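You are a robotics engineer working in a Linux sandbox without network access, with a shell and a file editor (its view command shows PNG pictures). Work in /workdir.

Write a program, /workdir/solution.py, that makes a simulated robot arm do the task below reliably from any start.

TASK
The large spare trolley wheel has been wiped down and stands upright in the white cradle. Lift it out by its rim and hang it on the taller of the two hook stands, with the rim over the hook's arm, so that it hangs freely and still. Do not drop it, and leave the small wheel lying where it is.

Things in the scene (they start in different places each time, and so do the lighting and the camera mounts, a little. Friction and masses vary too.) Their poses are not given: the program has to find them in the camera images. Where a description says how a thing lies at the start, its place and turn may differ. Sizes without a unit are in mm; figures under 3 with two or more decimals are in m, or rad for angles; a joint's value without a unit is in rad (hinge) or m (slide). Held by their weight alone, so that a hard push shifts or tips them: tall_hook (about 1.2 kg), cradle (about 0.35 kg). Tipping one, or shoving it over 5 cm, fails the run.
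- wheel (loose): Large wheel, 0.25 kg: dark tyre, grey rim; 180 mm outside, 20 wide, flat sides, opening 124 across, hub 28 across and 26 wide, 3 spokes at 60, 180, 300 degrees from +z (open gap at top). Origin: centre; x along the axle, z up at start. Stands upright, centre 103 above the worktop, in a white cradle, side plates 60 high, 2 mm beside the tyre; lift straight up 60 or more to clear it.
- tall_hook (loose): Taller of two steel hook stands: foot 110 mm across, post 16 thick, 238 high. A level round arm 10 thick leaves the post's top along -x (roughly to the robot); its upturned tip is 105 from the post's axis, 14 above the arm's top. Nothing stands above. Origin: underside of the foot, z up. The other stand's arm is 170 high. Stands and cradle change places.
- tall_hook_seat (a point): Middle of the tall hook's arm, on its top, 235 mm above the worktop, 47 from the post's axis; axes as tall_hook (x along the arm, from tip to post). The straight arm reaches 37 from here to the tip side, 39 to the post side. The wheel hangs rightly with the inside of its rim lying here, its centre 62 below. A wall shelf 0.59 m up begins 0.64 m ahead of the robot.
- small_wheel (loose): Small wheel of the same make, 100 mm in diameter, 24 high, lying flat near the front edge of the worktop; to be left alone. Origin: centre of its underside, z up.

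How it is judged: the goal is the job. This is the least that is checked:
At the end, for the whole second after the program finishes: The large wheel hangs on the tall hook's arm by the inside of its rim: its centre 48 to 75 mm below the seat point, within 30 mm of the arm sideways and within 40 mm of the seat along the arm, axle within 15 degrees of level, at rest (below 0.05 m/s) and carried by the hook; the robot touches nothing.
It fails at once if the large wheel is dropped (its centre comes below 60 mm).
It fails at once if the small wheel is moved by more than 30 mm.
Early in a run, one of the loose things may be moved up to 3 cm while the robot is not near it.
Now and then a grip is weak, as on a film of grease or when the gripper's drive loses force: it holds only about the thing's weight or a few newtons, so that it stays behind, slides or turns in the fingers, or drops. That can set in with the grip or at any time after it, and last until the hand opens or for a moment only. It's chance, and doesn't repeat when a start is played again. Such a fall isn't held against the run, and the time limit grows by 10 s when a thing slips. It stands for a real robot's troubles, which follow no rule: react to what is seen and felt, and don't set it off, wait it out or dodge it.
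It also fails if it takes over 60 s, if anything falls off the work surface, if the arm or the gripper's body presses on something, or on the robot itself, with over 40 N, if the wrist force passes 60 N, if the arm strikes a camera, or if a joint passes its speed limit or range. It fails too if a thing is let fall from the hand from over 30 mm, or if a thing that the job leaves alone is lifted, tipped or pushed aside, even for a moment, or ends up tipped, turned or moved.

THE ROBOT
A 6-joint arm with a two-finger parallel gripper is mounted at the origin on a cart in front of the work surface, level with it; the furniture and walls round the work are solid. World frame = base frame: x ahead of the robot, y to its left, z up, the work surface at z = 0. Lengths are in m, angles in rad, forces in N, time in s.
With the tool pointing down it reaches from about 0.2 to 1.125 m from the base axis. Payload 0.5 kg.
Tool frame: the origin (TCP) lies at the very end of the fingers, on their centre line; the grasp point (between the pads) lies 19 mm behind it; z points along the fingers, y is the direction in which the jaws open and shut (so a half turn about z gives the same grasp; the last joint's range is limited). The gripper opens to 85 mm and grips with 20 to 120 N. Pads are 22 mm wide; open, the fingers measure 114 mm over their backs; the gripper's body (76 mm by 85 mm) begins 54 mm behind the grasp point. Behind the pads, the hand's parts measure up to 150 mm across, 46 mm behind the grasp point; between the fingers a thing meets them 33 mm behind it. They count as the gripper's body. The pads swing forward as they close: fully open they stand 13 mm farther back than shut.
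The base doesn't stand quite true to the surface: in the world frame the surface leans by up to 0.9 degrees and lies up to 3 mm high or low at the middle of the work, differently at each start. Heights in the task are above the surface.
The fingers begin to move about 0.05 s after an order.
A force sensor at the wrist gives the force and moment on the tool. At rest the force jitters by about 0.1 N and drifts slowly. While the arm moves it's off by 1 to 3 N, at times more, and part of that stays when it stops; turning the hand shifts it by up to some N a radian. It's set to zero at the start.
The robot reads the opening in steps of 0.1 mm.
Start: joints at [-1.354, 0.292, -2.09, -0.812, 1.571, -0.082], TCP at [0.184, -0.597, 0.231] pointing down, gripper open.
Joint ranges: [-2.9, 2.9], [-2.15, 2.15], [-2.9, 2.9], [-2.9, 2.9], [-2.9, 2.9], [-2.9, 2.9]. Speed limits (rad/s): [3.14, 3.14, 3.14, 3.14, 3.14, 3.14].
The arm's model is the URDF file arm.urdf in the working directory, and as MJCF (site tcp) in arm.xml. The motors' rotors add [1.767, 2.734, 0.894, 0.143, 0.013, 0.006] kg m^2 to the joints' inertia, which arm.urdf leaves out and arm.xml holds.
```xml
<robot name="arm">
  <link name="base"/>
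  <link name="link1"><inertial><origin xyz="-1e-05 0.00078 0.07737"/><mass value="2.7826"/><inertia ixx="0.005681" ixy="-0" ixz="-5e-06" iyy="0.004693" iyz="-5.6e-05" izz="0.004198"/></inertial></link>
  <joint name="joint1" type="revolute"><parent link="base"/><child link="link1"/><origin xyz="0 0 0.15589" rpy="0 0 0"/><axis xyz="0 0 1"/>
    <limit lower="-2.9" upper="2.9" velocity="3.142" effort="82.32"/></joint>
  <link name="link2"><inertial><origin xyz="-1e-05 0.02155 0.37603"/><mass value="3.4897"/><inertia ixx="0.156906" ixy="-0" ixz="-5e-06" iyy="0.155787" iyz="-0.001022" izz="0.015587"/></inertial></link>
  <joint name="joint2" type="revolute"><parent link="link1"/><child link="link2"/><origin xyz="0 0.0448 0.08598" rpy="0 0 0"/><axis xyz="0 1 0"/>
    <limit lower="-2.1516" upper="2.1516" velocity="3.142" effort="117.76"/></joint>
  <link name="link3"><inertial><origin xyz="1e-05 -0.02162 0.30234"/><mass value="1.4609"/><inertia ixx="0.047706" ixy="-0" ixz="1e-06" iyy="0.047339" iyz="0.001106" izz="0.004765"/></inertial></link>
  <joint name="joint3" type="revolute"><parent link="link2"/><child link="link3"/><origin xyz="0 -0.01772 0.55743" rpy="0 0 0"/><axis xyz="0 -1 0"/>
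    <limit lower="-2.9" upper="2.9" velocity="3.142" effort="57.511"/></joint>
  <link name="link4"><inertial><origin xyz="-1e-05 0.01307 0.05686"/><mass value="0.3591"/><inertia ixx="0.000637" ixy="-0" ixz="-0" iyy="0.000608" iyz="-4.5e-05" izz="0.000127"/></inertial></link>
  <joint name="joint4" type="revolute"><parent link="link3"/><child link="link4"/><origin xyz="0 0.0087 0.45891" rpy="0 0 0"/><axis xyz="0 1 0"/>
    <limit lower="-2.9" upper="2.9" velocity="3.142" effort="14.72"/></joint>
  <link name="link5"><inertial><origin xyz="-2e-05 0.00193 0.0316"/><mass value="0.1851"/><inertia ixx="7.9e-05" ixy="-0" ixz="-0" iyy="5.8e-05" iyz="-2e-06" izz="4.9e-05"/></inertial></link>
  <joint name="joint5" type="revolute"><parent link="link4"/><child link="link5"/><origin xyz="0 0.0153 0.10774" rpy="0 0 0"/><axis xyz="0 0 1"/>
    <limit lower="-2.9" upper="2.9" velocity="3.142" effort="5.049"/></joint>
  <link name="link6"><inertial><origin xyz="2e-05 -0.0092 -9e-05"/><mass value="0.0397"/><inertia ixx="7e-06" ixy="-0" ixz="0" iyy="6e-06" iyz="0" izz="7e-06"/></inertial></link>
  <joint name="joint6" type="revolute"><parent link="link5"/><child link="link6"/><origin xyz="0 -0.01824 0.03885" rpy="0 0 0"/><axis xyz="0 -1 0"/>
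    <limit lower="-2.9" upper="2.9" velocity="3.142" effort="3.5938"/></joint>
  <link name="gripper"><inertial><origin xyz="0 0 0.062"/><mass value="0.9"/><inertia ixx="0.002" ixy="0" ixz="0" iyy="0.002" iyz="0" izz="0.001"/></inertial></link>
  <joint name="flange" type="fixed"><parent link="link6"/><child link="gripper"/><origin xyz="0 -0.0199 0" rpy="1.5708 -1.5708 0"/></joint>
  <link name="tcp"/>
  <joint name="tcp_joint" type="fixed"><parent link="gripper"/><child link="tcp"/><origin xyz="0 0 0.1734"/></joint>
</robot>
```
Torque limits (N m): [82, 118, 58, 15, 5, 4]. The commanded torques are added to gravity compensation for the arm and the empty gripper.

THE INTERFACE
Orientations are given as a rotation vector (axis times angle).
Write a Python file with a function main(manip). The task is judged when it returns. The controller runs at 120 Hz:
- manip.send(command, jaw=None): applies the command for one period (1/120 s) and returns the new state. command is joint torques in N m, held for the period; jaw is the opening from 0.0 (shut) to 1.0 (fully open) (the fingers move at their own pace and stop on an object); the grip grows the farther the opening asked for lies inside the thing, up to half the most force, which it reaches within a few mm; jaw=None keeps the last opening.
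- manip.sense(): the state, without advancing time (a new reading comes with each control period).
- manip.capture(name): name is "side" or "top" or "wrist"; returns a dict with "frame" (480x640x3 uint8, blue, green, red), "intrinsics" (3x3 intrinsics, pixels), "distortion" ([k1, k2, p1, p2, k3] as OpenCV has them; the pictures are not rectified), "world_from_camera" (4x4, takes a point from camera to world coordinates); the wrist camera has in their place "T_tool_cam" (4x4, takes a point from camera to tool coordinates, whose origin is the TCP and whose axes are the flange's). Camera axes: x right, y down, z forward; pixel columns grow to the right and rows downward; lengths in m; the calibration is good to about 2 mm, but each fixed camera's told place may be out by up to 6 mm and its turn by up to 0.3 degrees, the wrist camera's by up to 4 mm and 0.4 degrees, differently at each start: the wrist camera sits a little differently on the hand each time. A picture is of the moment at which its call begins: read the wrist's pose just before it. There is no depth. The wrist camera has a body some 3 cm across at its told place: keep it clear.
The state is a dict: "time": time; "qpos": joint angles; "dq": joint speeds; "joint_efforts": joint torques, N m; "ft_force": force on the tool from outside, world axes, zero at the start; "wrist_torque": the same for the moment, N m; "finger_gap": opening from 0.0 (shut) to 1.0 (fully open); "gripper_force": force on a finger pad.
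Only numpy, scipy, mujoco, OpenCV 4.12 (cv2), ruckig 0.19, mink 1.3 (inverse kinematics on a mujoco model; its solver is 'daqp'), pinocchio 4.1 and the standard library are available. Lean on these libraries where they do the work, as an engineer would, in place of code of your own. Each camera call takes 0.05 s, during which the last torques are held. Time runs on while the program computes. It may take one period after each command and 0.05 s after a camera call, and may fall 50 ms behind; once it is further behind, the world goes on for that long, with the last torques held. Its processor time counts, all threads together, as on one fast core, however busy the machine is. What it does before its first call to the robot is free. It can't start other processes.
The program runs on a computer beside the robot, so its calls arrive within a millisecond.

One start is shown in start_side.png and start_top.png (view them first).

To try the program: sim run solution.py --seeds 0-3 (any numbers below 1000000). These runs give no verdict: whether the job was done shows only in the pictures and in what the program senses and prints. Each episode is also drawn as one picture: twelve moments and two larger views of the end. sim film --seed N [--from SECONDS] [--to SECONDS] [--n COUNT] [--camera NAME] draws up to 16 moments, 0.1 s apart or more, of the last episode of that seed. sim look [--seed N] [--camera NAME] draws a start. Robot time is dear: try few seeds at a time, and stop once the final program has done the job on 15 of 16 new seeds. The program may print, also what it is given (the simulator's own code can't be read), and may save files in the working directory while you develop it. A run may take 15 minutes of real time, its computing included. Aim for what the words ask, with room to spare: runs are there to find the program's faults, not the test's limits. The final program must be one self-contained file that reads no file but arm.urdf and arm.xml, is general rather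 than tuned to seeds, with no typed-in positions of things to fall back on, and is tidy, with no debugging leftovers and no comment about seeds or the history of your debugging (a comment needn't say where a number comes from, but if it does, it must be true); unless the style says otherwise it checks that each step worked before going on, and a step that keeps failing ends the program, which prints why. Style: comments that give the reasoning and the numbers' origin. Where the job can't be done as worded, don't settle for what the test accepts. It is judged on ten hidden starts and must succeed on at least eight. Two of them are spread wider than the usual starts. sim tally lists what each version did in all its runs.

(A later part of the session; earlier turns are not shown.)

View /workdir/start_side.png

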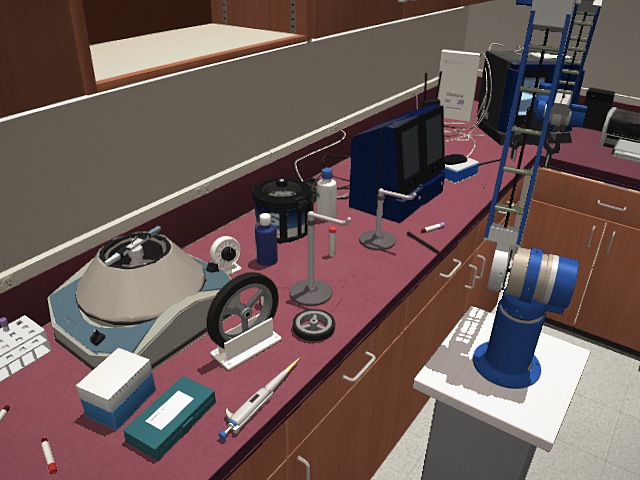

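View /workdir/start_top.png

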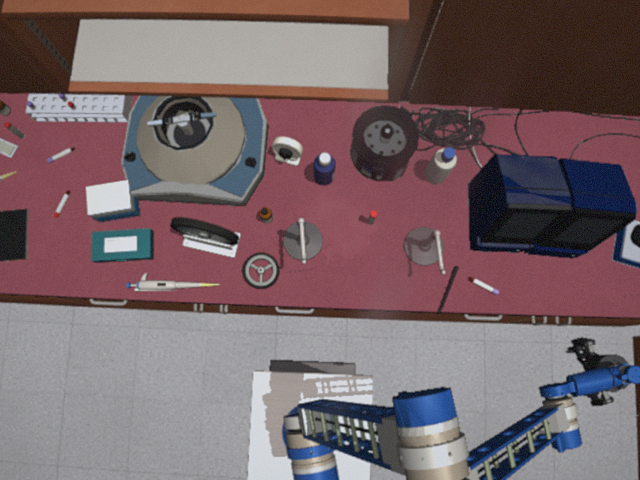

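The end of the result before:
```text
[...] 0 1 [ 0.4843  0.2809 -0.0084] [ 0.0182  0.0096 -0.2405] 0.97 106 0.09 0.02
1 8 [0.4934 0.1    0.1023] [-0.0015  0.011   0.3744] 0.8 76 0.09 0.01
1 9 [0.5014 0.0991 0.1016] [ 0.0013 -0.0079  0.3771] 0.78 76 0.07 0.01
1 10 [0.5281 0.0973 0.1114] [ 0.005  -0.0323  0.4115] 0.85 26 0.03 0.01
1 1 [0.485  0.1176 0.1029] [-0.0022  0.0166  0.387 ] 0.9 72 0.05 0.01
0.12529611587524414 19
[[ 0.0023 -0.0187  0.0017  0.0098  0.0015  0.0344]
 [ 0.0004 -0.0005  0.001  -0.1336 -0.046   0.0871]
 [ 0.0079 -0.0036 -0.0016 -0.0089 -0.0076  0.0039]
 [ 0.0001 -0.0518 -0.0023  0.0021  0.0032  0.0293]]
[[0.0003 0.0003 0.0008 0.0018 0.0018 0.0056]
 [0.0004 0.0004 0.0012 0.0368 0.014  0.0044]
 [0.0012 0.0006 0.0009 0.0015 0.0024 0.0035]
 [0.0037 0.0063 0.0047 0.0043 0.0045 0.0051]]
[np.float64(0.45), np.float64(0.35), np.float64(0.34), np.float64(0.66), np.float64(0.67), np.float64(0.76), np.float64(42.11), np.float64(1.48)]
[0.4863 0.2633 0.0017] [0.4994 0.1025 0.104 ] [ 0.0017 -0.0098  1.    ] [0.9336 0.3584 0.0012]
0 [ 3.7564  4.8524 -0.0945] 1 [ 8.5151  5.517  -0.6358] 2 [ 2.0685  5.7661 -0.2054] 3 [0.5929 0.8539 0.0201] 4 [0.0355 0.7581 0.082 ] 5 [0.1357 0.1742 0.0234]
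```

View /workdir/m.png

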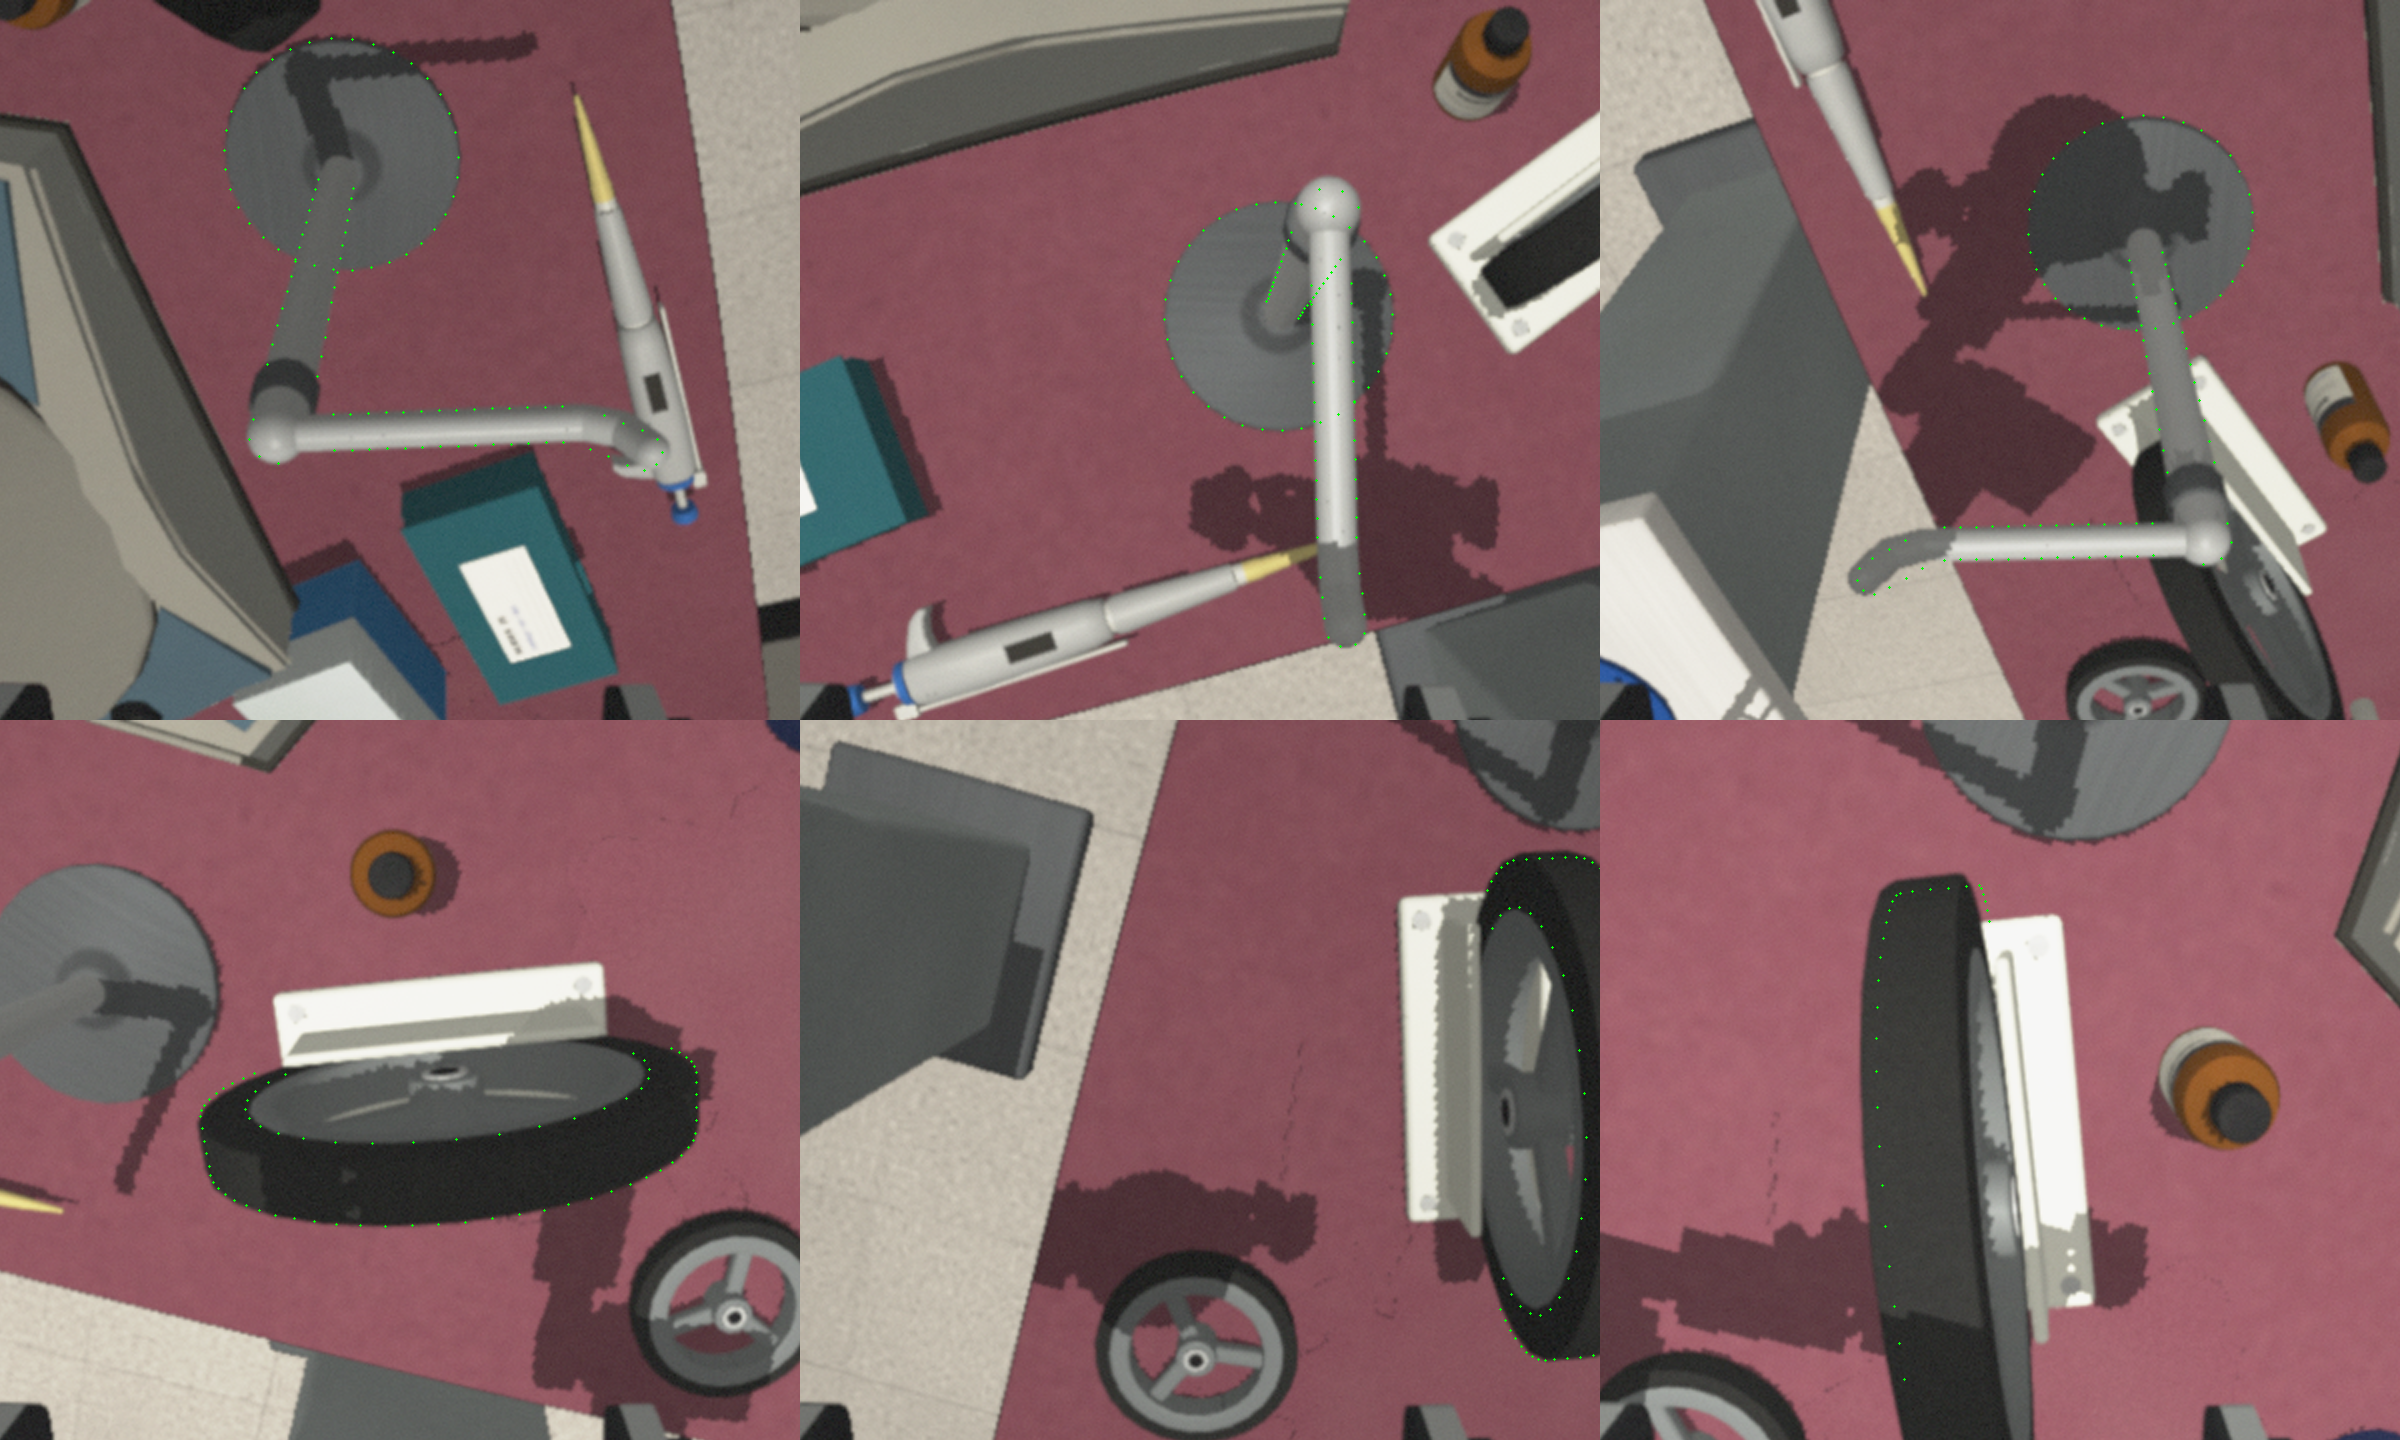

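```bash
cd /workdir; cat > solution.py <<'E'
"""Lift the large wheel out of its cradle and hang it on the taller hook stand.

The fixed cameras find the things roughly. The wrist camera then measures them by
fitting their known outlines to the edges in several pictures; the same fit finds the
errors of the camera mounts. The hand pinches the top of the rim from above, so that
the wheel hangs below the grip just as it will hang on the hook, threads the gap
between the spokes over the hook's tip, and lowers the rim until it feels the arm.

Units are m, rad, N and s. A pose is a 4x4 matrix.
"""
import itertools

import cv2
import mink
import mujoco
import numpy as np
import ruckig
from scipy.interpolate import CubicSpline
from scipy.optimize import least_squares
from scipy.spatial.transform import Rotation

cv2.setNumThreads(1)  # All threads' time counts, so more of them gain nothing.

# Sizes from the task's description.
WHEEL_R, OPENING_R, HALF_WIDTH = 0.090, 0.062, 0.010
CRADLED_Z = 0.103                 # Height of the wheel's centre in the cradle.
TALL_Z, SHORT_Z = 0.235, 0.170    # Tops of the two hook arms.
FOOT_R, POST_R, ARM_R = 0.055, 0.008, 0.005
SEAT_X, TIP_X, TIP_RISE = -0.047, -0.105, 0.014
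SHELF_X, SHELF_Z = 0.64, 0.59
FULL_GAP = 0.085
DT = 1 / 120
# Sizes the description leaves out, estimated from wrist pictures.
TYRE_INNER_R, FOOT_HEIGHT = 0.072, 0.008

# The fingertips stop 4 mm short of the opening: 24 of the rim's 28 mm lie between the
# pads, and it is the rim, not the fingers, that lands on the hook.
GRIP_R = OPENING_R + 0.004
# Arm and tip are 24 mm high together and pass through a 48 mm gap between hub and rim.
# With the rim 26 mm above the seat, 12 mm are left on either side.
THREAD_RISE = TIP_RISE + 0.012
# Before threading, the wheel's face stands 25 mm from the tip.
THREAD_X = TIP_X - HALF_WIDTH - 0.025

X, Y, Z = np.eye(3)


class Setback(Exception):
    """A step did not work; the job is taken up again from a fresh look."""


# ------------------------------------------------------------------------ geometry

def turn(axis, angle):
    return Rotation.from_rotvec(axis * angle).as_matrix()


def pose_of(position, rotation=np.eye(3)):
    pose = np.eye(4)
    pose[:3, :3], pose[:3, 3] = rotation, position
    return pose


def apply(pose, points):
    return np.asarray(points) @ pose[:3, :3].T + pose[:3, 3]


def nudged(pose, change):
    """The pose shifted by change[:3] and turned by change[3:], in its own axes."""
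    return pose @ pose_of(change[:3], cv2.Rodrigues(np.array(change[3:], float))[0])


def shifted(pose, offset):
    """The pose shifted in world axes."""
    return pose_of(offset) @ pose


def yaw_of(pose):
    return np.arctan2(pose[1, 0], pose[0, 0])


def bearing(pose):
    """The direction in which the robot's base sees the pose."""
    return np.arctan2(pose[1, 3], pose[0, 3])


def unit(v):
    return v / np.linalg.norm(v, axis=-1, keepdims=True)


def lattice(*axes):
    return np.stack(np.meshgrid(*axes, indexing="ij"), axis=-1)


def steps(span, step):
    return np.arange(-round(span / step), round(span / step) + 1) * step


def circle(count):
    """Unit vectors all round the z axis."""
    angle = np.arange(count) * 2 * np.pi / count
    return np.c_[np.cos(angle), np.sin(angle), np.zeros(count)]


def radials(angle):
    """Unit vectors in the wheel's plane, by their angle from its top."""
    return np.c_[np.zeros(len(angle)), np.sin(angle), np.cos(angle)]


def hand_down(yaw):
    """Fingers down, jaws opening along the heading `yaw`, camera to the left of it."""
    return turn(Z, yaw) @ np.array([[0., 1, 0], [1, 0, 0], [0, 0, -1]])


# ----------------------------------------------------------------------------- arm

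class Arm:
    """Straight hand motions on top of computed-torque control."""

    BANDWIDTH = 32.0  # rad/s, about 1/24 of the control rate.
    # Joint friction, rounded from a fit to the torques of free motions.
    DRY = np.array([3.6, 7.5, 2.2, 0.55, 0.14, 0.14])
    VISCOUS = np.array([4.5, 6.0, 5.0, 0.9, 0.35, 0.16])
    TORQUE_LIMIT = np.array([82, 118, 58, 15, 5, 4])
    JOINT_SPEED = 1.7  # A little over half the limit.
    # Threading and gripping need under 10 N; the run's limits are 40 and 60 N.
    BUMP_FORCE = 20.0

    def __init__(self, manip):
        self.manip = manip
        self.model = mujoco.MjModel.from_xml_path("arm.xml")
        self.model.opt.gravity[:] = 0  # The robot compensates gravity itself.
        self.data = mujoco.MjData(self.model)
        self.config = mink.Configuration(self.model)
        self.task = mink.FrameTask("tcp", "site", position_cost=1.0, orientation_cost=0.3)
        self.target = manip.sense()["qpos"].copy()
        self.integral = np.zeros(6)
        self.jaw = 1.0

    @property
    def state(self):
        return self.manip.sense()

    @property
    def gap(self):
        return self.state["finger_gap"] * FULL_GAP

    def hand_at(self, q):
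        self.config.update(q)
        return self.config.get_transform_frame_to_world("tcp", "site").as_matrix()

    @property
    def hand(self):
        return self.hand_at(self.state["qpos"])

    def step(self, q, speed=0.0, accel=0.0):
        state, w = self.state, self.BANDWIDTH
        self.target = q
        self.data.qpos[:], self.data.qvel[:] = state["qpos"], speed
        mujoco.mj_forward(self.model, self.data)
        inertia = np.zeros((6, 6))
        mujoco.mj_fullM(self.model, self.data, inertia)
        spring = inertia @ (w * w * (q - state["qpos"]))
        # The integral takes up the wheel's weight and what the friction model misses.
        self.integral = np.clip(self.integral + 6 * DT * spring,
                                -self.TORQUE_LIMIT / 4, self.TORQUE_LIMIT / 4)
        torque = (spring + self.integral + self.data.qfrc_bias
                  + inertia @ (accel + 1.6 * w * (speed - state["dq"]))
                  + self.DRY * np.tanh(speed / 0.02) + self.VISCOUS * speed)
        return self.manip.send(np.clip(torque, -self.TORQUE_LIMIT, self.TORQUE_LIMIT), self.jaw)

    def hold(self, seconds):
        """Stand still; returns the mean wrist force."""
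        return np.mean([self.step(self.target)["ft_force"]
                        for _ in range(round(seconds / DT))], axis=0)

    def set_gap(self, gap):
        """Order an opening and wait until the fingers have stopped."""
        self.jaw = gap / FULL_GAP
        self.hold(0.1)  # They begin to move after 0.05 s.
        for _ in range(30):
            before = self.gap
            self.hold(0.05)
            if abs(self.gap - before) < 0.0003:
                break

    def solve(self, pose, q):
        """Joint angles near q for a hand pose, clear of the joint stops and the shelf."""
        self.config.update(q)
        self.task.set_target(mink.SE3.from_matrix(pose))
        for _ in range(30):
            if np.abs(self.task.compute_error(self.config)).max() < 2e-5:
                break
            change = mink.solve_ik(self.config, [self.task], 1.0, "daqp", damping=1e-8, limits=[])
            self.config.integrate_inplace(change / max(1, np.abs(change).max() / 0.3), 1.0)
        else:
            raise Setback("a hand pose is out of reach")
        if (np.abs(self.config.q) > self.model.jnt_range[:, 1] - 0.05).any():
            raise Setback("a hand pose needs a joint too near its stop")
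        # In the pictures the wrist's housing reaches some 35 mm beyond its axes.
        wrist = self.config.data.body("link6").xpos
        if wrist[0] > SHELF_X - 0.045 and wrist[2] > SHELF_Z - 0.045:
            raise Setback("a hand pose brings the wrist too near the shelf")
        return self.config.q

    def line(self, start_q, goal):
        """Joint angles and hand positions along a straight line, every 20 mm or 0.1 rad."""
        start = self.hand_at(start_q)
        shift = goal[:3, 3] - start[:3, 3]
        twist = Rotation.from_matrix(goal[:3, :3] @ start[:3, :3].T).as_rotvec()
        count = int(max(np.linalg.norm(shift) / 0.02, np.linalg.norm(twist) / 0.1)) + 2
        path = [start_q]
        for u in np.arange(1, count + 1) / count:
            pose = pose_of(start[:3, 3] + u * shift, turn(twist, u) @ start[:3, :3])
            path.append(self.solve(pose, path[-1]))
        return np.array(path), np.linalg.norm(shift) / count

    def move(self, goal, speed=0.4, ramp=0.25, until=None):
        """Move the hand straight to `goal`. Returns True if `until(state)` stopped it."""
        path, stride = self.line(self.target, goal)
        # The path's parameter is the time at cruising speed; ruckig adds the ramps.
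        cruise = np.maximum(np.abs(np.diff(path, axis=0)).max(axis=1) / self.JOINT_SPEED,
                            max(stride / speed, 1e-3))
        spline = CubicSpline(np.r_[0, np.cumsum(cruise)], path)
        timer, order, now = ruckig.Ruckig(1, DT), ruckig.InputParameter(1), ruckig.OutputParameter(1)
        order.target_position = [cruise.sum()]
        order.max_velocity, order.max_acceleration, order.max_jerk = [1], [1 / ramp], [2 / ramp ** 2]
        force_before = self.state["ft_force"]
        stopped = bumped = False
        working = True
        while working:
            working = timer.update(order, now) == ruckig.Result.Working
            now.pass_to_input(order)
            s, ds, dds = now.new_position[0], now.new_velocity[0], now.new_acceleration[0]
            state = self.step(spline(s), spline(s, 1) * ds, spline(s, 1) * dds + spline(s, 2) * ds ** 2)
            if not stopped:
                bumped = np.linalg.norm(state["ft_force"] - force_before) > self.BUMP_FORCE
                stopped = bumped or (until is not None and until(state))
                if stopped:
                    order.control_interface = ruckig.ControlInterface.Velocity
        if bumped:
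            self.move(self.hand_at(spline(max(s - 0.02 / speed, 0))), speed=0.05)
            raise Setback("the hand bumped into something")
        return stopped


# ------------------------------------------------------------------------ pictures

class View:
    """One picture, with the camera's pose and the maps that the searches read."""

    def __init__(self, name, shot, hand, mount_errors):
        self.name, self.mount_errors = name, mount_errors
        self.carrier = hand if name == "wrist" else np.eye(4)
        self.mount = shot["T_tool_cam" if name == "wrist" else "world_from_camera"]
        self.focal, self.centre = np.diag(shot["intrinsics"])[:2], shot["intrinsics"][:2, 2]
        self.distortion = shot["distortion"]
        self.frame = shot["frame"]
        blue, green, red = cv2.split(self.frame.astype(np.float32))
        self.light = (blue + green + red) / 3
        # The worktop is red, the things are colourless; this ratio ignores shadows.
        self.redness = (red - green) / (red + green + 12)
        tone = cv2.GaussianBlur(cv2.merge([0.5 * np.log(self.light + 20), 1.2 * self.redness]), (0, 0), 0.8)
        self.slope = cv2.merge([cv2.Sobel(tone, -1, 1, 0, scale=1 / 8), cv2.Sobel(tone, -1, 0, 1, scale=1 / 8)])
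        # The fingers can cover a wrist picture from row 335 down.
        self.last_pixel = (634, 335 if name == "wrist" else 474)

    def camera(self, error=None):
        return self.carrier @ nudged(self.mount, self.mount_errors[self.name] if error is None else error)

    def project(self, points, error=None):
        """Pixels of world points (OpenCV's lens model, vectorised for the large searches)."""
        camera = self.camera(error)
        local = (points - camera[:3, 3]) @ camera[:3, :3]
        depth = np.maximum(local[..., 2], 1e-3)
        x, y = local[..., 0] / depth, local[..., 1] / depth
        k1, k2, p1, p2, k3 = self.distortion
        r2 = np.minimum(x * x + y * y, 1.5)  # Far outside the picture the model folds back.
        gain = 1 + r2 * (k1 + r2 * (k2 + r2 * k3)) + 2 * (p1 * y + p2 * x)
        return np.stack([x * gain + p2 * r2, y * gain + p1 * r2], axis=-1) * self.focal + self.centre

    def read(self, image, points):
        """The image's values at a 2-D array of world points."""
        return cv2.remap(image, self.project(points).astype(np.float32), None, cv2.INTER_LINEAR)

    def edge_strength(self, pixels, normals, dark):
        """Contrast across the normals; a `dark` thing must get lighter or redder outwards."""
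        slope = cv2.remap(self.slope, pixels.astype(np.float32), None, cv2.INTER_LINEAR)
        light = slope[..., 0] * normals[..., 0] + slope[..., 2] * normals[..., 1]
        red = slope[..., 1] * normals[..., 0] + slope[..., 3] * normals[..., 1]
        return np.hypot(np.maximum(light, 0), np.maximum(red, 0)) if dark else np.hypot(light, red)

    def shades(self):
        """Soft masks of the colourless things, judged against the worktop's own colour."""
        worktop = lattice(np.arange(0.35, 0.6, 0.01), steps(0.4, 0.01), [0])[:, :, 0]
        red = np.median(self.read(self.redness, worktop))
        light = np.median(self.read(self.light, worktop))
        thing = np.clip((0.75 * red - self.redness) / (0.4 * red), 0, 1)
        dark = thing * np.clip((0.8 * light - self.light) / (0.25 * light), 0, 1)
        pale = thing * np.clip((self.light - 1.1 * light) / (0.5 * light), 0, 1)
        return {"thing": thing, "dark": dark, "grey": thing - dark, "pale": pale}


# -------------------------------------------------- rough search, by fixed cameras

# The worktop within the arm's easy reach, in 5 mm cells.
SEARCH_AREA = lattice(np.arange(0.28, 0.72, 0.005), steps(0.55, 0.005), [0])[:, :, 0]


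def best_place(shaded, template, places, yaws):
    """Score and pose of the best match of a template: (shade, weight, points) entries."""
    scores = np.array([sum(weight * view.read(shades[shade], places[:, None] + points @ turn(Z, yaw).T).mean(axis=1)
                           for view, shades in shaded for shade, weight, points in template)
                       for yaw in yaws]) / len(shaded)
    i, j = np.unravel_index(scores.argmax(), scores.shape)
    return scores[i, j], pose_of(places[j], turn(Z, yaws[i]))


def nearby(position, span, step):
    return position + lattice(steps(span, step), steps(span, step), [0]).reshape(-1, 3)


def stand_template(height):
    """A pale arm with nothing pale beside it, on a grey post, on a round foot."""
    z = height - ARM_R
    arm = np.linspace([-0.02, 0, z], [-0.085, 0, z], 7)
    beside = 0.011 * (Y - Z)  # Clear of the arm as seen from both fixed cameras.
    return [("pale", 1.0, arm), ("pale", -0.5, np.vstack([arm + beside, arm - beside])),
            ("grey", 0.5, np.linspace(0.04 * Z, (height - 0.03) * Z, 8)),
            ("thing", 0.5, 0.045 * circle(12) + FOOT_HEIGHT * Z)]


def find_stands(shaded):
    """Rough poses of the tall and the short stand. `shaded` begins with the top view."""
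    top, shades = shaded[0]
    radius = np.linalg.norm(lattice(steps(0.07, 0.005), steps(0.07, 0.005)), axis=-1)
    inside, around = radius < FOOT_R - 0.005, (radius > FOOT_R + 0.005) & (radius < 0.07)
    discs = cv2.filter2D(top.read(shades["thing"], SEARCH_AREA + FOOT_HEIGHT * Z), -1,
                         inside / inside.sum() - around / around.sum())
    candidates = []
    for _ in range(6):
        cell = np.unravel_index(discs.argmax(), discs.shape)
        matches = [best_place(shaded, stand_template(height), nearby(SEARCH_AREA[cell], 0.012, 0.003),
                              steps(1.0, 0.07)) for height in (TALL_Z, SHORT_Z)]
        candidates.append([(score + discs[cell], pose) for score, pose in matches])
        discs[np.linalg.norm(SEARCH_AREA - SEARCH_AREA[cell], axis=-1) < 0.08] = -1
    # There is one stand of each height, so the two are judged as a pair.
    tall, short = max(itertools.permutations(candidates, 2), key=lambda p: p[0][0][0] + p[1][1][0])
    return tall[0][1], short[1][1]


def find_cradled_wheel(shaded):
    """Score and rough pose of a dark upright arc above white plates."""
    arc = radials(steps(1.75, 0.35))
    plate = lattice([-0.017], steps(0.05, 0.033), [0.01 - CRADLED_Z, 0.05 - CRADLED_Z]).reshape(-1, 3)
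    template = [("dark", 1.0, 0.084 * arc), ("pale", 0.5, plate)]
    places = SEARCH_AREA[::2, ::2].reshape(-1, 3) + CRADLED_Z * Z
    _, pose = best_place(shaded, template, places, steps(1.0, 0.2))
    # Points just off the tyre centre the match.
    template.append(("dark", -0.6, np.vstack([0.1 * arc, 0.09 * arc + 0.02 * X, 0.07 * arc - 0.02 * X])))
    return best_place(shaded, template, nearby(pose[:3, 3], 0.015, 0.003), yaw_of(pose) + steps(0.2, 0.035))


# ------------------------------------------------- exact poses, by fitting outlines
# An outline function takes the camera's place in the thing's frame and returns points
# on the edges seen from there, the edges' tangents, and directions out of the thing.

def rod_outline(start, end, radius, count, eye):
    axis = np.linspace(start, end, count)
    along = np.tile(unit(np.subtract(end, start)), (count, 1))
    across = unit(np.cross(along, eye - axis))
    return [(axis + side * radius * across, along, side * across) for side in (1, -1)]


def cap_outline(centre, radius, free_side, eye):
    sight = unit(eye - centre)
    middle = unit(free_side - sight * (sight @ free_side))
    angle = np.linspace(-1.1, 1.1, 4)[:, None]
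    out = middle * np.cos(angle) + np.cross(sight, middle) * np.sin(angle)
    return [(centre + radius * out, np.cross(sight, out), out)]


def stand_outline(eye):
    z = TALL_Z - ARM_R
    out = circle(36)
    # The foot shows its lower edge on the near side and its upper edge on the far side.
    foot = FOOT_R * out + np.outer(out @ eye < FOOT_R, FOOT_HEIGHT * Z)
    return ([(foot, np.cross(Z, out), out)]
            + rod_outline(0.035 * Z, (z - 0.035) * Z, POST_R, 14, eye)
            + rod_outline([-0.016, 0, z], [-0.08, 0, z], ARM_R, 14, eye)
            + cap_outline(z * Z, POST_R, X + Z, eye)
            + cap_outline(np.array([TIP_X + ARM_R, 0, z + TIP_RISE]), ARM_R, Z - X, eye))


def wheel_outline(eye):
    out = radials(np.arange(72) * np.pi / 36)
    along = np.cross(X, out)
    tread_seen = out @ eye > WHEEL_R
    parts = []
    for side in (1, -1):
        face = side * HALF_WIDTH * X
        # A corner of the tyre is on the outline where just one of its two surfaces is seen.
        face_seen = side * eye[0] > HALF_WIDTH
        k = tread_seen != face_seen
        parts.append((WHEEL_R * out[k] + face, along[k], out[k] + side * X))
        if side * eye[0] > 0.12 * np.linalg.norm(eye):  # Tyre against rim, unless edge-on.
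            parts.append((TYRE_INNER_R * out[::2] + face, along[::2], -out[::2]))
        # The line across the tread where it curves out of sight.
        graze = np.arccos(min(WHEEL_R / np.hypot(eye[1], eye[2]), 1))
        end = radials(np.full(4, np.arctan2(eye[1], eye[2]) + side * graze))
        parts.append((WHEEL_R * end + np.linspace(-0.007 * X, 0.007 * X, 4), np.tile(X, (4, 1)), end))
    return parts


def cradled_outline(eye):
    """The wheel's outline above the cradle's plates."""
    return [tuple(item[part[0][:, 2] > -0.035] for item in part) for part in wheel_outline(eye)]


def predict(view, outline, pose):
    """Outline points within the picture, their pixels, and their outward normals there."""
    parts = outline(apply(np.linalg.inv(pose), view.camera()[:3, 3]))
    points, along, out = (np.vstack(items) for items in zip(*parts))
    pixels, ahead, outside = view.project(apply(pose, [points, points + 1e-4 * along, points + 1e-4 * out]))
    normals = unit(ahead - pixels) @ [[0, 1], [-1, 0]]
    normals *= np.where(((outside - pixels) * normals).sum(axis=1) < 0, -1, 1)[:, None]
    k = ((pixels > 5) & (pixels < view.last_pixel)).all(axis=1)
    if k.sum() < 10:
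        raise Setback(f"a thing is not in the {view.name} camera's view")
    return points[k], pixels[k], normals[k]


def sweep(views, outline, pose, span, yaw_span):
    """The pose within +-span (own axes) and +-yaw_span with most edge under its outline."""
    for shrink in (1, 0.2):  # A coarse grid, then a fine one round its best cell.
        offsets = lattice(*(np.linspace(-s, s, 17 if s else 1) * shrink for s in span)).reshape(-1, 3)
        yaws = np.linspace(-yaw_span, yaw_span, 7 if yaw_span else 1) * shrink
        scores = np.zeros((len(yaws), len(offsets)))
        for view in views:
            points, _, normals = predict(view, outline, pose)
            # Look as far to each side as the grid's cells are wide, so no edge falls between.
            cell = shrink * max(span) / 8 * view.focal[0] / np.linalg.norm(pose[:3, 3] - view.camera()[:3, 3])
            probes = steps(cell / 2, 2.0)
            for score, yaw in zip(scores, yaws):
                pixels = view.project(apply(pose, offsets[:, None] + points @ turn(Z, yaw).T))
                strength = np.max([view.edge_strength(pixels + probe * normals, normals, outline is not stand_outline)
                                   for probe in probes], axis=0)
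                score += (strength / (strength + 0.03)).mean(axis=1)  # Every clear edge counts alike.
        i, j = np.unravel_index(scores.argmax(), scores.shape)
        pose = pose @ pose_of(offsets[j], turn(Z, yaws[i]))
    return pose


class Sighting:
    """The edges found in one picture within `reach` pixels of a predicted outline."""

    def __init__(self, view, outline, pose, reach):
        points, pixels, normals = predict(view, outline, pose)
        offsets = steps(reach + 1, 0.5)
        strength = view.edge_strength(pixels[:, None] + offsets[:, None] * normals[:, None],
                                      normals[:, None], outline is not stand_outline)
        before, here, after = strength[:, :-2], strength[:, 1:-1], strength[:, 2:]
        peaks = here * ((here >= before) & (here > after)) * np.exp(-0.5 * (offsets[1:-1] / reach) ** 2)
        best = np.arange(len(points)), peaks.argmax(axis=1)
        # A parabola through the peak gives the fraction of a pixel.
        bend = np.minimum(before[best] - 2 * here[best] + after[best], -1e-9)
        offset = offsets[1:-1][best[1]] + 0.25 * (before[best] - after[best]) / bend
        k = peaks[best] > 0.015
        self.view, self.expected = view, len(points)
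        self.points, self.normals = points[k], normals[k]
        self.pixels = (pixels + offset[:, None] * normals)[k]

    def misses(self, pose, mount_error=None):
        """Pixels by which the outline misses each edge."""
        return ((self.view.project(apply(pose, self.points), mount_error) - self.pixels) * self.normals).sum(axis=1)

    def share(self, pose):
        """The share of the outline that lies on an edge."""
        return (np.abs(self.misses(pose)) < 1.2).sum() / self.expected


def robust_fit(misses, count):
    """Minimise pixel misses over `count` unknowns, each scaled to a prior of 0 +- 1."""
    def residuals(x):
        miss = misses(x)
        return np.r_[miss / (0.5 + miss ** 2) ** 0.25, x]  # Stray edges weigh only linearly.
    return least_squares(residuals, np.zeros(count), method="lm", ftol=1e-4, max_nfev=12 * count).x


def settle(views, outline, pose, spread):
    """Draw a nearly right pose onto the edges. `spread` is its doubt in its own axes."""
    for reach in (5, 2.5, 2):
        sightings = [Sighting(view, outline, pose, reach) for view in views]
        x = robust_fit(lambda x: np.concatenate([s.misses(nudged(pose, x * spread)) for s in sightings]), 6)
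        pose = nudged(pose, x * spread)
    return pose, sightings


# Doubts for the fits. The worktop leans by up to 0.016 rad; the wheel can lean in its
# cradle; its outline says nothing of its spin. The mounts' doubts are about half the
# largest errors that the description allows.
STAND_DOUBT = np.array([0.01, 0.01, 0.004, 0.01, 0.01, 0.1])
WHEEL_DOUBT = np.array([0.01, 0.01, 0.004, 0, 0.03, 0.1])
HELD_DOUBT = np.array([0.001, 0.005, 0.005, 0, 0.01, 0.01])
MOUNT_DOUBT = {"wrist": np.repeat([0.0025, 0.004], 3), "side": np.repeat([0.0035, 0.003], 3)}
# A true fit puts 0.7 or more of the outline on edges; the rest is hidden or in shadow.
GOOD_SHARE = 0.5


class Eyes:
    """Takes pictures and keeps the estimate of the camera mounts' errors."""

    def __init__(self, arm):
        self.arm = arm
        self.mount_errors = {name: np.zeros(6) for name in ("top", "side", "wrist")}
        self.records = []  # (pose, doubt, sightings) of every thing measured so far.

    def take(self, name):
        hand = self.arm.hand
        return View(name, self.arm.manip.capture(name), hand, self.mount_errors)

    def survey(self):
        return [(view, view.shades()) for view in (self.take("top"), self.take("side"))]

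    def adjust(self, pose, doubt, sightings):
        """Fit a thing's pose and the mounts' errors to all its pictures and all earlier ones."""
        records = self.records + [(pose, doubt, sightings)]

        def unpack(x):
            rows = x.reshape(-1, 6)
            errors = {name: row * spread for (name, spread), row in zip(MOUNT_DOUBT.items(), rows)}
            return errors, [nudged(start, row * spread) for (start, spread, _), row in zip(records, rows[2:])]

        def misses(x):
            errors, poses = unpack(x)
            return np.concatenate([s.misses(fitted, errors[s.view.name])
                                   for fitted, (_, _, seen) in zip(poses, records) for s in seen])

        errors, poses = unpack(robust_fit(misses, 12 + 6 * len(records)))
        before = dict(self.mount_errors)
        self.mount_errors.update(errors)
        if min(s.share(poses[-1]) for s in sightings if s.view.name == "wrist") < GOOD_SHARE:
            self.mount_errors.update(before)  # The thing was moved meanwhile, or mistaken.
            raise Setback("the pictures of a thing do not agree")
        self.records = records[-2:]
        return poses[-1]


# ------------------------------------------------------------------------- the job

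# Hand height for empty travel: 70 mm above the tall hook's tip, with the wrist still
# below the shelf.
TRAVEL_Z = 0.32


def stand_points(pose, height):
    """Points along a stand's post and arm."""
    return apply(pose, np.vstack([np.linspace(0 * Z, height * Z, 12),
                                  np.linspace(height * Z, [TIP_X, 0, height + TIP_RISE], 8)]))


def clearance(start, end, points):
    """Least distance from points to the wheel, and the hand above it, between two poses."""
    least = np.inf
    for u in np.linspace(0, 1, 25):
        pose = pose_of((1 - u) * start[:3, 3] + u * end[:3, 3], turn(Z, (1 - u) * yaw_of(start) + u * yaw_of(end)))
        x, y, z = apply(np.linalg.inv(pose), points).T
        radial = np.maximum(np.hypot(y, np.minimum(z, 0)) - WHEEL_R, 0)
        least = min(least, np.hypot(np.maximum(np.abs(x) - HALF_WIDTH, 0), radial).min())
    return least


class Job:
    def __init__(self, manip):
        self.arm = Arm(manip)
        self.eyes = Eyes(self.arm)
        self.tall = self.short = self.wheel = None  # Poses in the world.
        self.held = None                            # The wheel's pose in the hand.

    def say(self, text):
        print(f"{self.arm.state['time']:5.1f} s  {text}")

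    # -- measuring

    def aim(self, point, yaw, tilt, distance):
        """The hand pose that shows `point` to the wrist camera, above the fingers."""
        rotation = hand_down(yaw) @ turn(Y, -tilt)
        sight = apply(self.wrist_mount, distance * np.array([0, -0.1, 1]))
        return pose_of(point - rotation @ sight, rotation)

    def measure(self, outline, pose, doubt, viewpoints):
        """Measure a thing from hand poses given as functions of its latest pose."""
        sightings = []
        for viewpoint in viewpoints:
            self.arm.move(viewpoint(pose))
            self.arm.hold(0.1)
            view = self.eyes.take("wrist")
            # The thing may have been moved 30 mm since it was last seen.
            pose = sweep([view], outline, pose, (0.04, 0.04, 0), 0.25)
            fitted, seen = settle([view], outline, pose, doubt)
            if seen[0].share(fitted) < GOOD_SHARE:
                raise Setback("a thing is not where the fixed cameras saw it")
            sightings += seen
        # The side camera is tied to the same thing, so that it can watch the wheel later.
        side = self.eyes.take("side")
        fitted, seen = settle([side], outline, sweep([side], outline, pose, (0.012, 0.012, 0), 0), doubt)
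        if seen[0].share(fitted) > GOOD_SHARE:
            sightings += seen
        return self.eyes.adjust(pose, doubt, sightings)

    def measure_stand(self, rough):
        # From the right, from above and from the left: turning and tilting the hand
        # tells the camera's place on it apart from the stand's place. A heading between
        # the stand's and the arm's own keeps the last joint off its stops.
        def viewpoint(yaw, tilt):
            return lambda stand: self.aim(apply(stand, [-0.04, 0, 0.19]),
                                          (yaw_of(stand) + bearing(stand)) / 2 + yaw, tilt, 0.28)
        self.tall = self.measure(stand_outline, rough, STAND_DOUBT,
                                 [viewpoint(-np.pi, 0.35), viewpoint(-np.pi / 2, 0), viewpoint(0, 0.35)])
        self.say(f"tall stand at {self.tall[:3, 3].round(4)}, yaw {yaw_of(self.tall):.3f}")

    def measure_wheel(self, rough, flip):
        # One view of each face; the second is with the hand turned as it will grip.
        def back(wheel):
            return self.aim(apply(wheel, 0.03 * Z), yaw_of(wheel) - np.pi / 2, 0, 0.34)

        def front(wheel):
            return self.aim(apply(wheel, [-0.09, 0, 0.03]), yaw_of(wheel) + flip, 0, 0.34)
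        self.wheel = self.measure(cradled_outline, rough, WHEEL_DOUBT, [back, front])
        self.say(f"wheel at {self.wheel[:3, 3].round(4)}, yaw {yaw_of(self.wheel):.3f}")

    def choose_flip(self, wheel):
        """0 or -pi: the way round for the hand that suits the last joint at both places."""
        threading = self.hung(THREAD_X)
        # That joint stands at -pi/2 + twist with the camera on the left, else pi/2 + twist.
        twists = [bearing(pose) - yaw_of(pose) for pose in (wheel, threading)]
        return 0.0 if min(twists) > -1.0 or -min(twists) < max(twists) else -np.pi

    def hung(self, x=SEAT_X, rise=0.0):
        """The wheel's pose with its rim `rise` above the hook's arm, at `x` along it."""
        return pose_of(apply(self.tall, [x, 0, TALL_Z]) + (rise - OPENING_R) * Z, turn(Z, yaw_of(self.tall)))

    # -- handling

    def lost(self, state):
        """The fingers have shut further than the wheel's width allows."""
        return state["finger_gap"] * FULL_GAP < 2 * HALF_WIDTH - 0.004

    def carry(self, wheel, speed, ramp=0.3):
        if self.arm.move(wheel @ np.linalg.inv(self.held), speed, ramp, until=self.lost):
            raise Setback("the wheel slipped out of the fingers")
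        self.wheel = wheel

    def check_hold(self):
        """Measure how the wheel sits in the hand; returns the pictures used."""
        self.arm.hold(0.1)
        expected = self.arm.hand @ self.held
        views = [self.eyes.take("wrist"), self.eyes.take("side")]
        pose = sweep(views, wheel_outline, expected, (0, 0.024, 0.024), 0)
        pose, seen = settle(views, wheel_outline, pose, HELD_DOUBT)
        if self.lost(self.arm.state) or seen[0].share(pose) < GOOD_SHARE:
            raise Setback("the wheel is not seen in the hand")
        self.say(f"wheel in the hand, shifted by {(1000 * (pose - expected)[:3, 3]).round(1)} mm")
        self.wheel, self.held = pose, np.linalg.inv(views[0].carrier) @ pose
        return views

    def grip(self, flip):
        # The hand takes on the wheel's lean, so that closing does not lever the cradle.
        upward = unit(Z - self.wheel[:3, 0] * self.wheel[2, 0])
        self.wheel[:3, 1], self.wheel[:3, 2] = np.cross(upward, self.wheel[:3, 0]), upward
        grasp = self.wheel @ pose_of(GRIP_R * Z, hand_down(flip))
        self.arm.jaw = 0.06 / FULL_GAP
        self.arm.move(shifted(grasp, 0.05 * Z), 0.3)
        force = self.arm.hold(0.05)
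        if self.arm.move(grasp, 0.1, 0.15, until=lambda state: state["ft_force"][2] - force[2] > 6):
            raise Setback("the fingers met something on the way down")
        self.arm.hold(0.1)
        self.arm.set_gap(0.0)
        if abs(self.arm.gap - 2 * HALF_WIDTH) > 0.004:
            raise Setback(f"the fingers closed to {1000 * self.arm.gap:.1f} mm, not on the rim")
        self.held = np.linalg.inv(grasp) @ self.wheel

    def route(self):
        """The lowest way from above the cradle to before the hook that clears both stands."""
        goal = self.hung(THREAD_X, THREAD_RISE)
        # The short stand is known only roughly, and may have been moved by 30 mm.
        stands = [(stand_points(self.tall, TALL_Z), 0.02), (stand_points(self.short, SHORT_Z), 0.05)]
        aside = apply(np.linalg.inv(goal), self.wheel[:3, 3])[1]
        corners = [[]] + [[goal @ pose_of([0, y, 0])] for y in (np.clip(aside, -0.12, 0.12), aside)]
        # Heights of the wheel's underside: above the cradle and the bench's small bottles
        # (some 0.1 m in the pictures), above the short stand, above the tall one.
        for underside, corner in itertools.product((0.125, 0.235, 0.275), corners):
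            way = [shifted(pose, (underside + WHEEL_R - pose[2, 3]) * Z) for pose in [self.wheel, *corner, goal]]
            if all(clearance(a, b, points) > margin for a, b in zip(way, way[1:]) for points, margin in stands):
                return way + [goal]
        raise Setback("no clear way to the hook")

    def bring_to_hook(self):
        way = self.route()
        self.carry(way[0], 0.15)
        self.check_hold()
        for pose in way[1:]:
            self.carry(pose, 0.25)

    def hang(self):
        views = self.check_hold()
        # The stand is looked at again: it may have been moved while the hand was away.
        pose = sweep(views, stand_outline, self.tall, (0.04, 0.04, 0), 0.25)
        pose, seen = settle(views, stand_outline, pose, np.array([0.005, 0.005, 0.0005, 0.001, 0.001, 0.05]))
        if seen[0].share(pose) < GOOD_SHARE:
            raise Setback("the hook is not seen before the wheel")
        moved = np.linalg.norm(apply(pose, [SEAT_X, 0, TALL_Z]) - apply(self.tall, [SEAT_X, 0, TALL_Z]))
        self.say(f"hook seen again, {1000 * moved:.1f} mm from where it was")
        if moved > 0.002:  # Below that, the first measurement's three views are the better one.
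            self.tall = pose
        self.carry(self.hung(THREAD_X, THREAD_RISE), 0.1, 0.15)
        self.carry(self.hung(SEAT_X, THREAD_RISE), 0.12)
        self.carry(self.hung(SEAT_X, 0.006), 0.06, 0.15)
        # Lower until the hook has taken the wheel's 2.5 N.
        force = self.arm.hold(0.15)
        deepest = self.hung(SEAT_X, -0.008) @ np.linalg.inv(self.held)
        if not self.arm.move(deepest, 0.012, 0.04, until=lambda state: state["ft_force"][2] - force[2] > 2.5):
            raise Setback("the rim did not meet the hook's arm")
        self.say(f"rim on the hook, {1000 * (self.arm.hand @ self.held - self.hung())[2, 3]:.1f} mm from the seat's height")
        # Opened just 10 mm on each side, the fingers stay clear of the post and the tip.
        self.arm.set_gap(0.04)
        self.held = None
        self.arm.move(shifted(self.arm.hand, (TRAVEL_Z - self.arm.hand[2, 3]) * Z), 0.15)

    def check_hanging(self):
        """Watch from a little in front until the wheel hangs still on the seat."""
        self.arm.jaw = 1.0
        self.arm.move(shifted(self.arm.hand, -0.06 * self.tall[:3, 0]), 0.2)
        self.arm.hold(0.1)
        pose, track = self.hung(), []
        for _ in range(40):
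            view = self.eyes.take("wrist")
            pose = sweep([view], wheel_outline, pose, (0.016, 0.016, 0), 0.15)
            pose, seen = settle([view], wheel_outline, pose, WHEEL_DOUBT)
            offset = apply(np.linalg.inv(self.hung()), pose[:3, 3])
            if seen[0].share(pose) < GOOD_SHARE or (np.abs(offset) > [0.03, 0.02, 0.01]).any():
                raise Setback("the wheel is not seen hanging on the hook")
            self.arm.hold(0.05)
            # Five pictures span a swing (about 0.75 s); 2 mm from end to end is under 0.01 m/s.
            track = track[-4:] + [offset]
            if len(track) == 5 and np.ptp(track, axis=0)[:2].max() < 0.002:
                self.say(f"the wheel hangs still, {(1000 * offset).round(1)} mm from the ideal place")
                return
        raise Setback("the wheel does not come to rest")

    def run(self):
        self.wrist_mount = self.eyes.take("wrist").mount
        shaded = self.eyes.survey()
        tall, self.short = find_stands(shaded)
        _, wheel = find_cradled_wheel(shaded)
        hand = self.arm.hand
        self.arm.move(pose_of([0.28, hand[1, 3] / 2, TRAVEL_Z + 0.02], hand[:3, :3]), 0.5)
        self.measure_stand(tall)
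        flip = self.choose_flip(wheel)
        self.measure_wheel(wheel, flip)
        self.grip(flip)
        self.bring_to_hook()
        self.hang()
        self.check_hanging()


def main(manip):
    job = Job(manip)
    try:
        job.run()
    except Setback as setback:
        job.say(f"stopped: {setback}")
        job.arm.hold(2)
E
cat > dev/tail.py <<'E'

# ---- dev instrumentation
import pickle,time as _t
_main=main
def main(manip):
    log=[];shots=[];np.set_printoptions(suppress=True,linewidth=200)
    st=Arm.step
    def step(self,q,*a):
        s=st(self,q,*a);log.append(np.r_[s['time'],q,s['qpos'],s['ft_force'],s['wrist_torque'],s['finger_gap'],s['gripper_force'],self.jaw]);return s
    Arm.step=step
    tk=Eyes.take
    def take(self,name):
        t=manip.sense()['time'];v=tk(self,name);shots.append(dict(t=t,name=name,frame=v.frame,carrier=v.carrier,mount=v.mount,focal=v.focal,centre=v.centre,dist=v.distortion,err={k:x.copy() for k,x in self.mount_errors.items()}));v.idx=len(shots)-1;return v
    Eyes.take=take
    global settle
    se=settle;fits=[]
    def settle(views,outline,pose,spread):
        p,s=se(views,outline,pose,spread);fits.append(([v.idx for v in views],outline.__name__,p,[x.share(p) for x in s]));return p,s
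    try:_main(manip)
    finally:
        n=f'dev/r_{int(_t.time()*1000)%10**8}.pkl'
        print(n,' '.join(f"{o[0]}{i}:"+'/'.join('%.2f'%x for x in s) for i,o,p,s in fits[:16]))
        e=shots[-1]['err'];print('wrist',(e['wrist']*1000).round(1),'side',(e['side']*1000).round(1))
        pickle.dump((np.array(log),shots,fits),open(n,'wb'))
E
cat > dev/go.sh <<'E'
cat solution.py dev/tail.py > trial.py; sim run trial.py --seeds $1
E
sh dev/go.sh 0-1
```

```text
seed 0: ran (21.94 s, 0.45 s of it while the program computed)
  peaks (forces smoothed over 0.04 s; joint_speed as a share of its limit): {'wrist_N': 5.9, 'joint_speed': 0.56}
  printed:
      6.3 s  tall stand at [0.4858 0.2635 0.0037], yaw -0.240
      8.9 s  wheel at [0.4979 0.102  0.1033], yaw 0.373
     12.5 s  wheel in the hand, shifted by [ 0.7 -1.2  2.6] mm
     15.3 s  wheel in the hand, shifted by [ 1.4  4.  -2.5] mm
     15.4 s  hook seen again, 1.2 mm from where it was
     18.2 s  rim on the hook, 0.2 mm from the seat's height
     20.6 s  the wheel hangs still, [ 0.4  0.1 -5.5] mm from the ideal place
    dev/r_15456615.pkl s[3]:0.76 s[4]:0.90 s[5]:0.83 s[6]:0.98 c[7]:0.89 c[8]:0.91 c[9]:0.96 w[10, 11]:0.83/0.66 w[12, 13]:0.71/0.91 s[12, 13]:0.88/0.74 w[14]:0.86 w[15]:0.84 w[16]:0.86 w[17]:0.85 w[18]:0.85
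    wrist [-2.1 -4.1 -1.6 -1.8  3.5  4.2] side [-1.1 -2.8 -3.2  5.   1.1  0.2]
seed 1: ran (8.43 s, 0.35 s of it while the program computed)
  peaks (forces smoothed over 0.04 s; joint_speed as a share of its limit): {'wrist_N': 1.88, 'joint_speed': 0.56}
  printed:
      5.1 s  stopped: the pictures of a thing do not agree
    dev/r_15435274.pkl s[3]:0.89 s[4]:0.65 s[5]:0.78 s[6]:0.99
    wrist [0. 0. 0. 0. 0. 0.] side [0. 0. 0. 0. 0. 0.]
seed 0 drawn, picture: /workdir/pics/film_16_0.png
seed 1 drawn, picture: /workdir/pics/film_16_1.png
2 run
```

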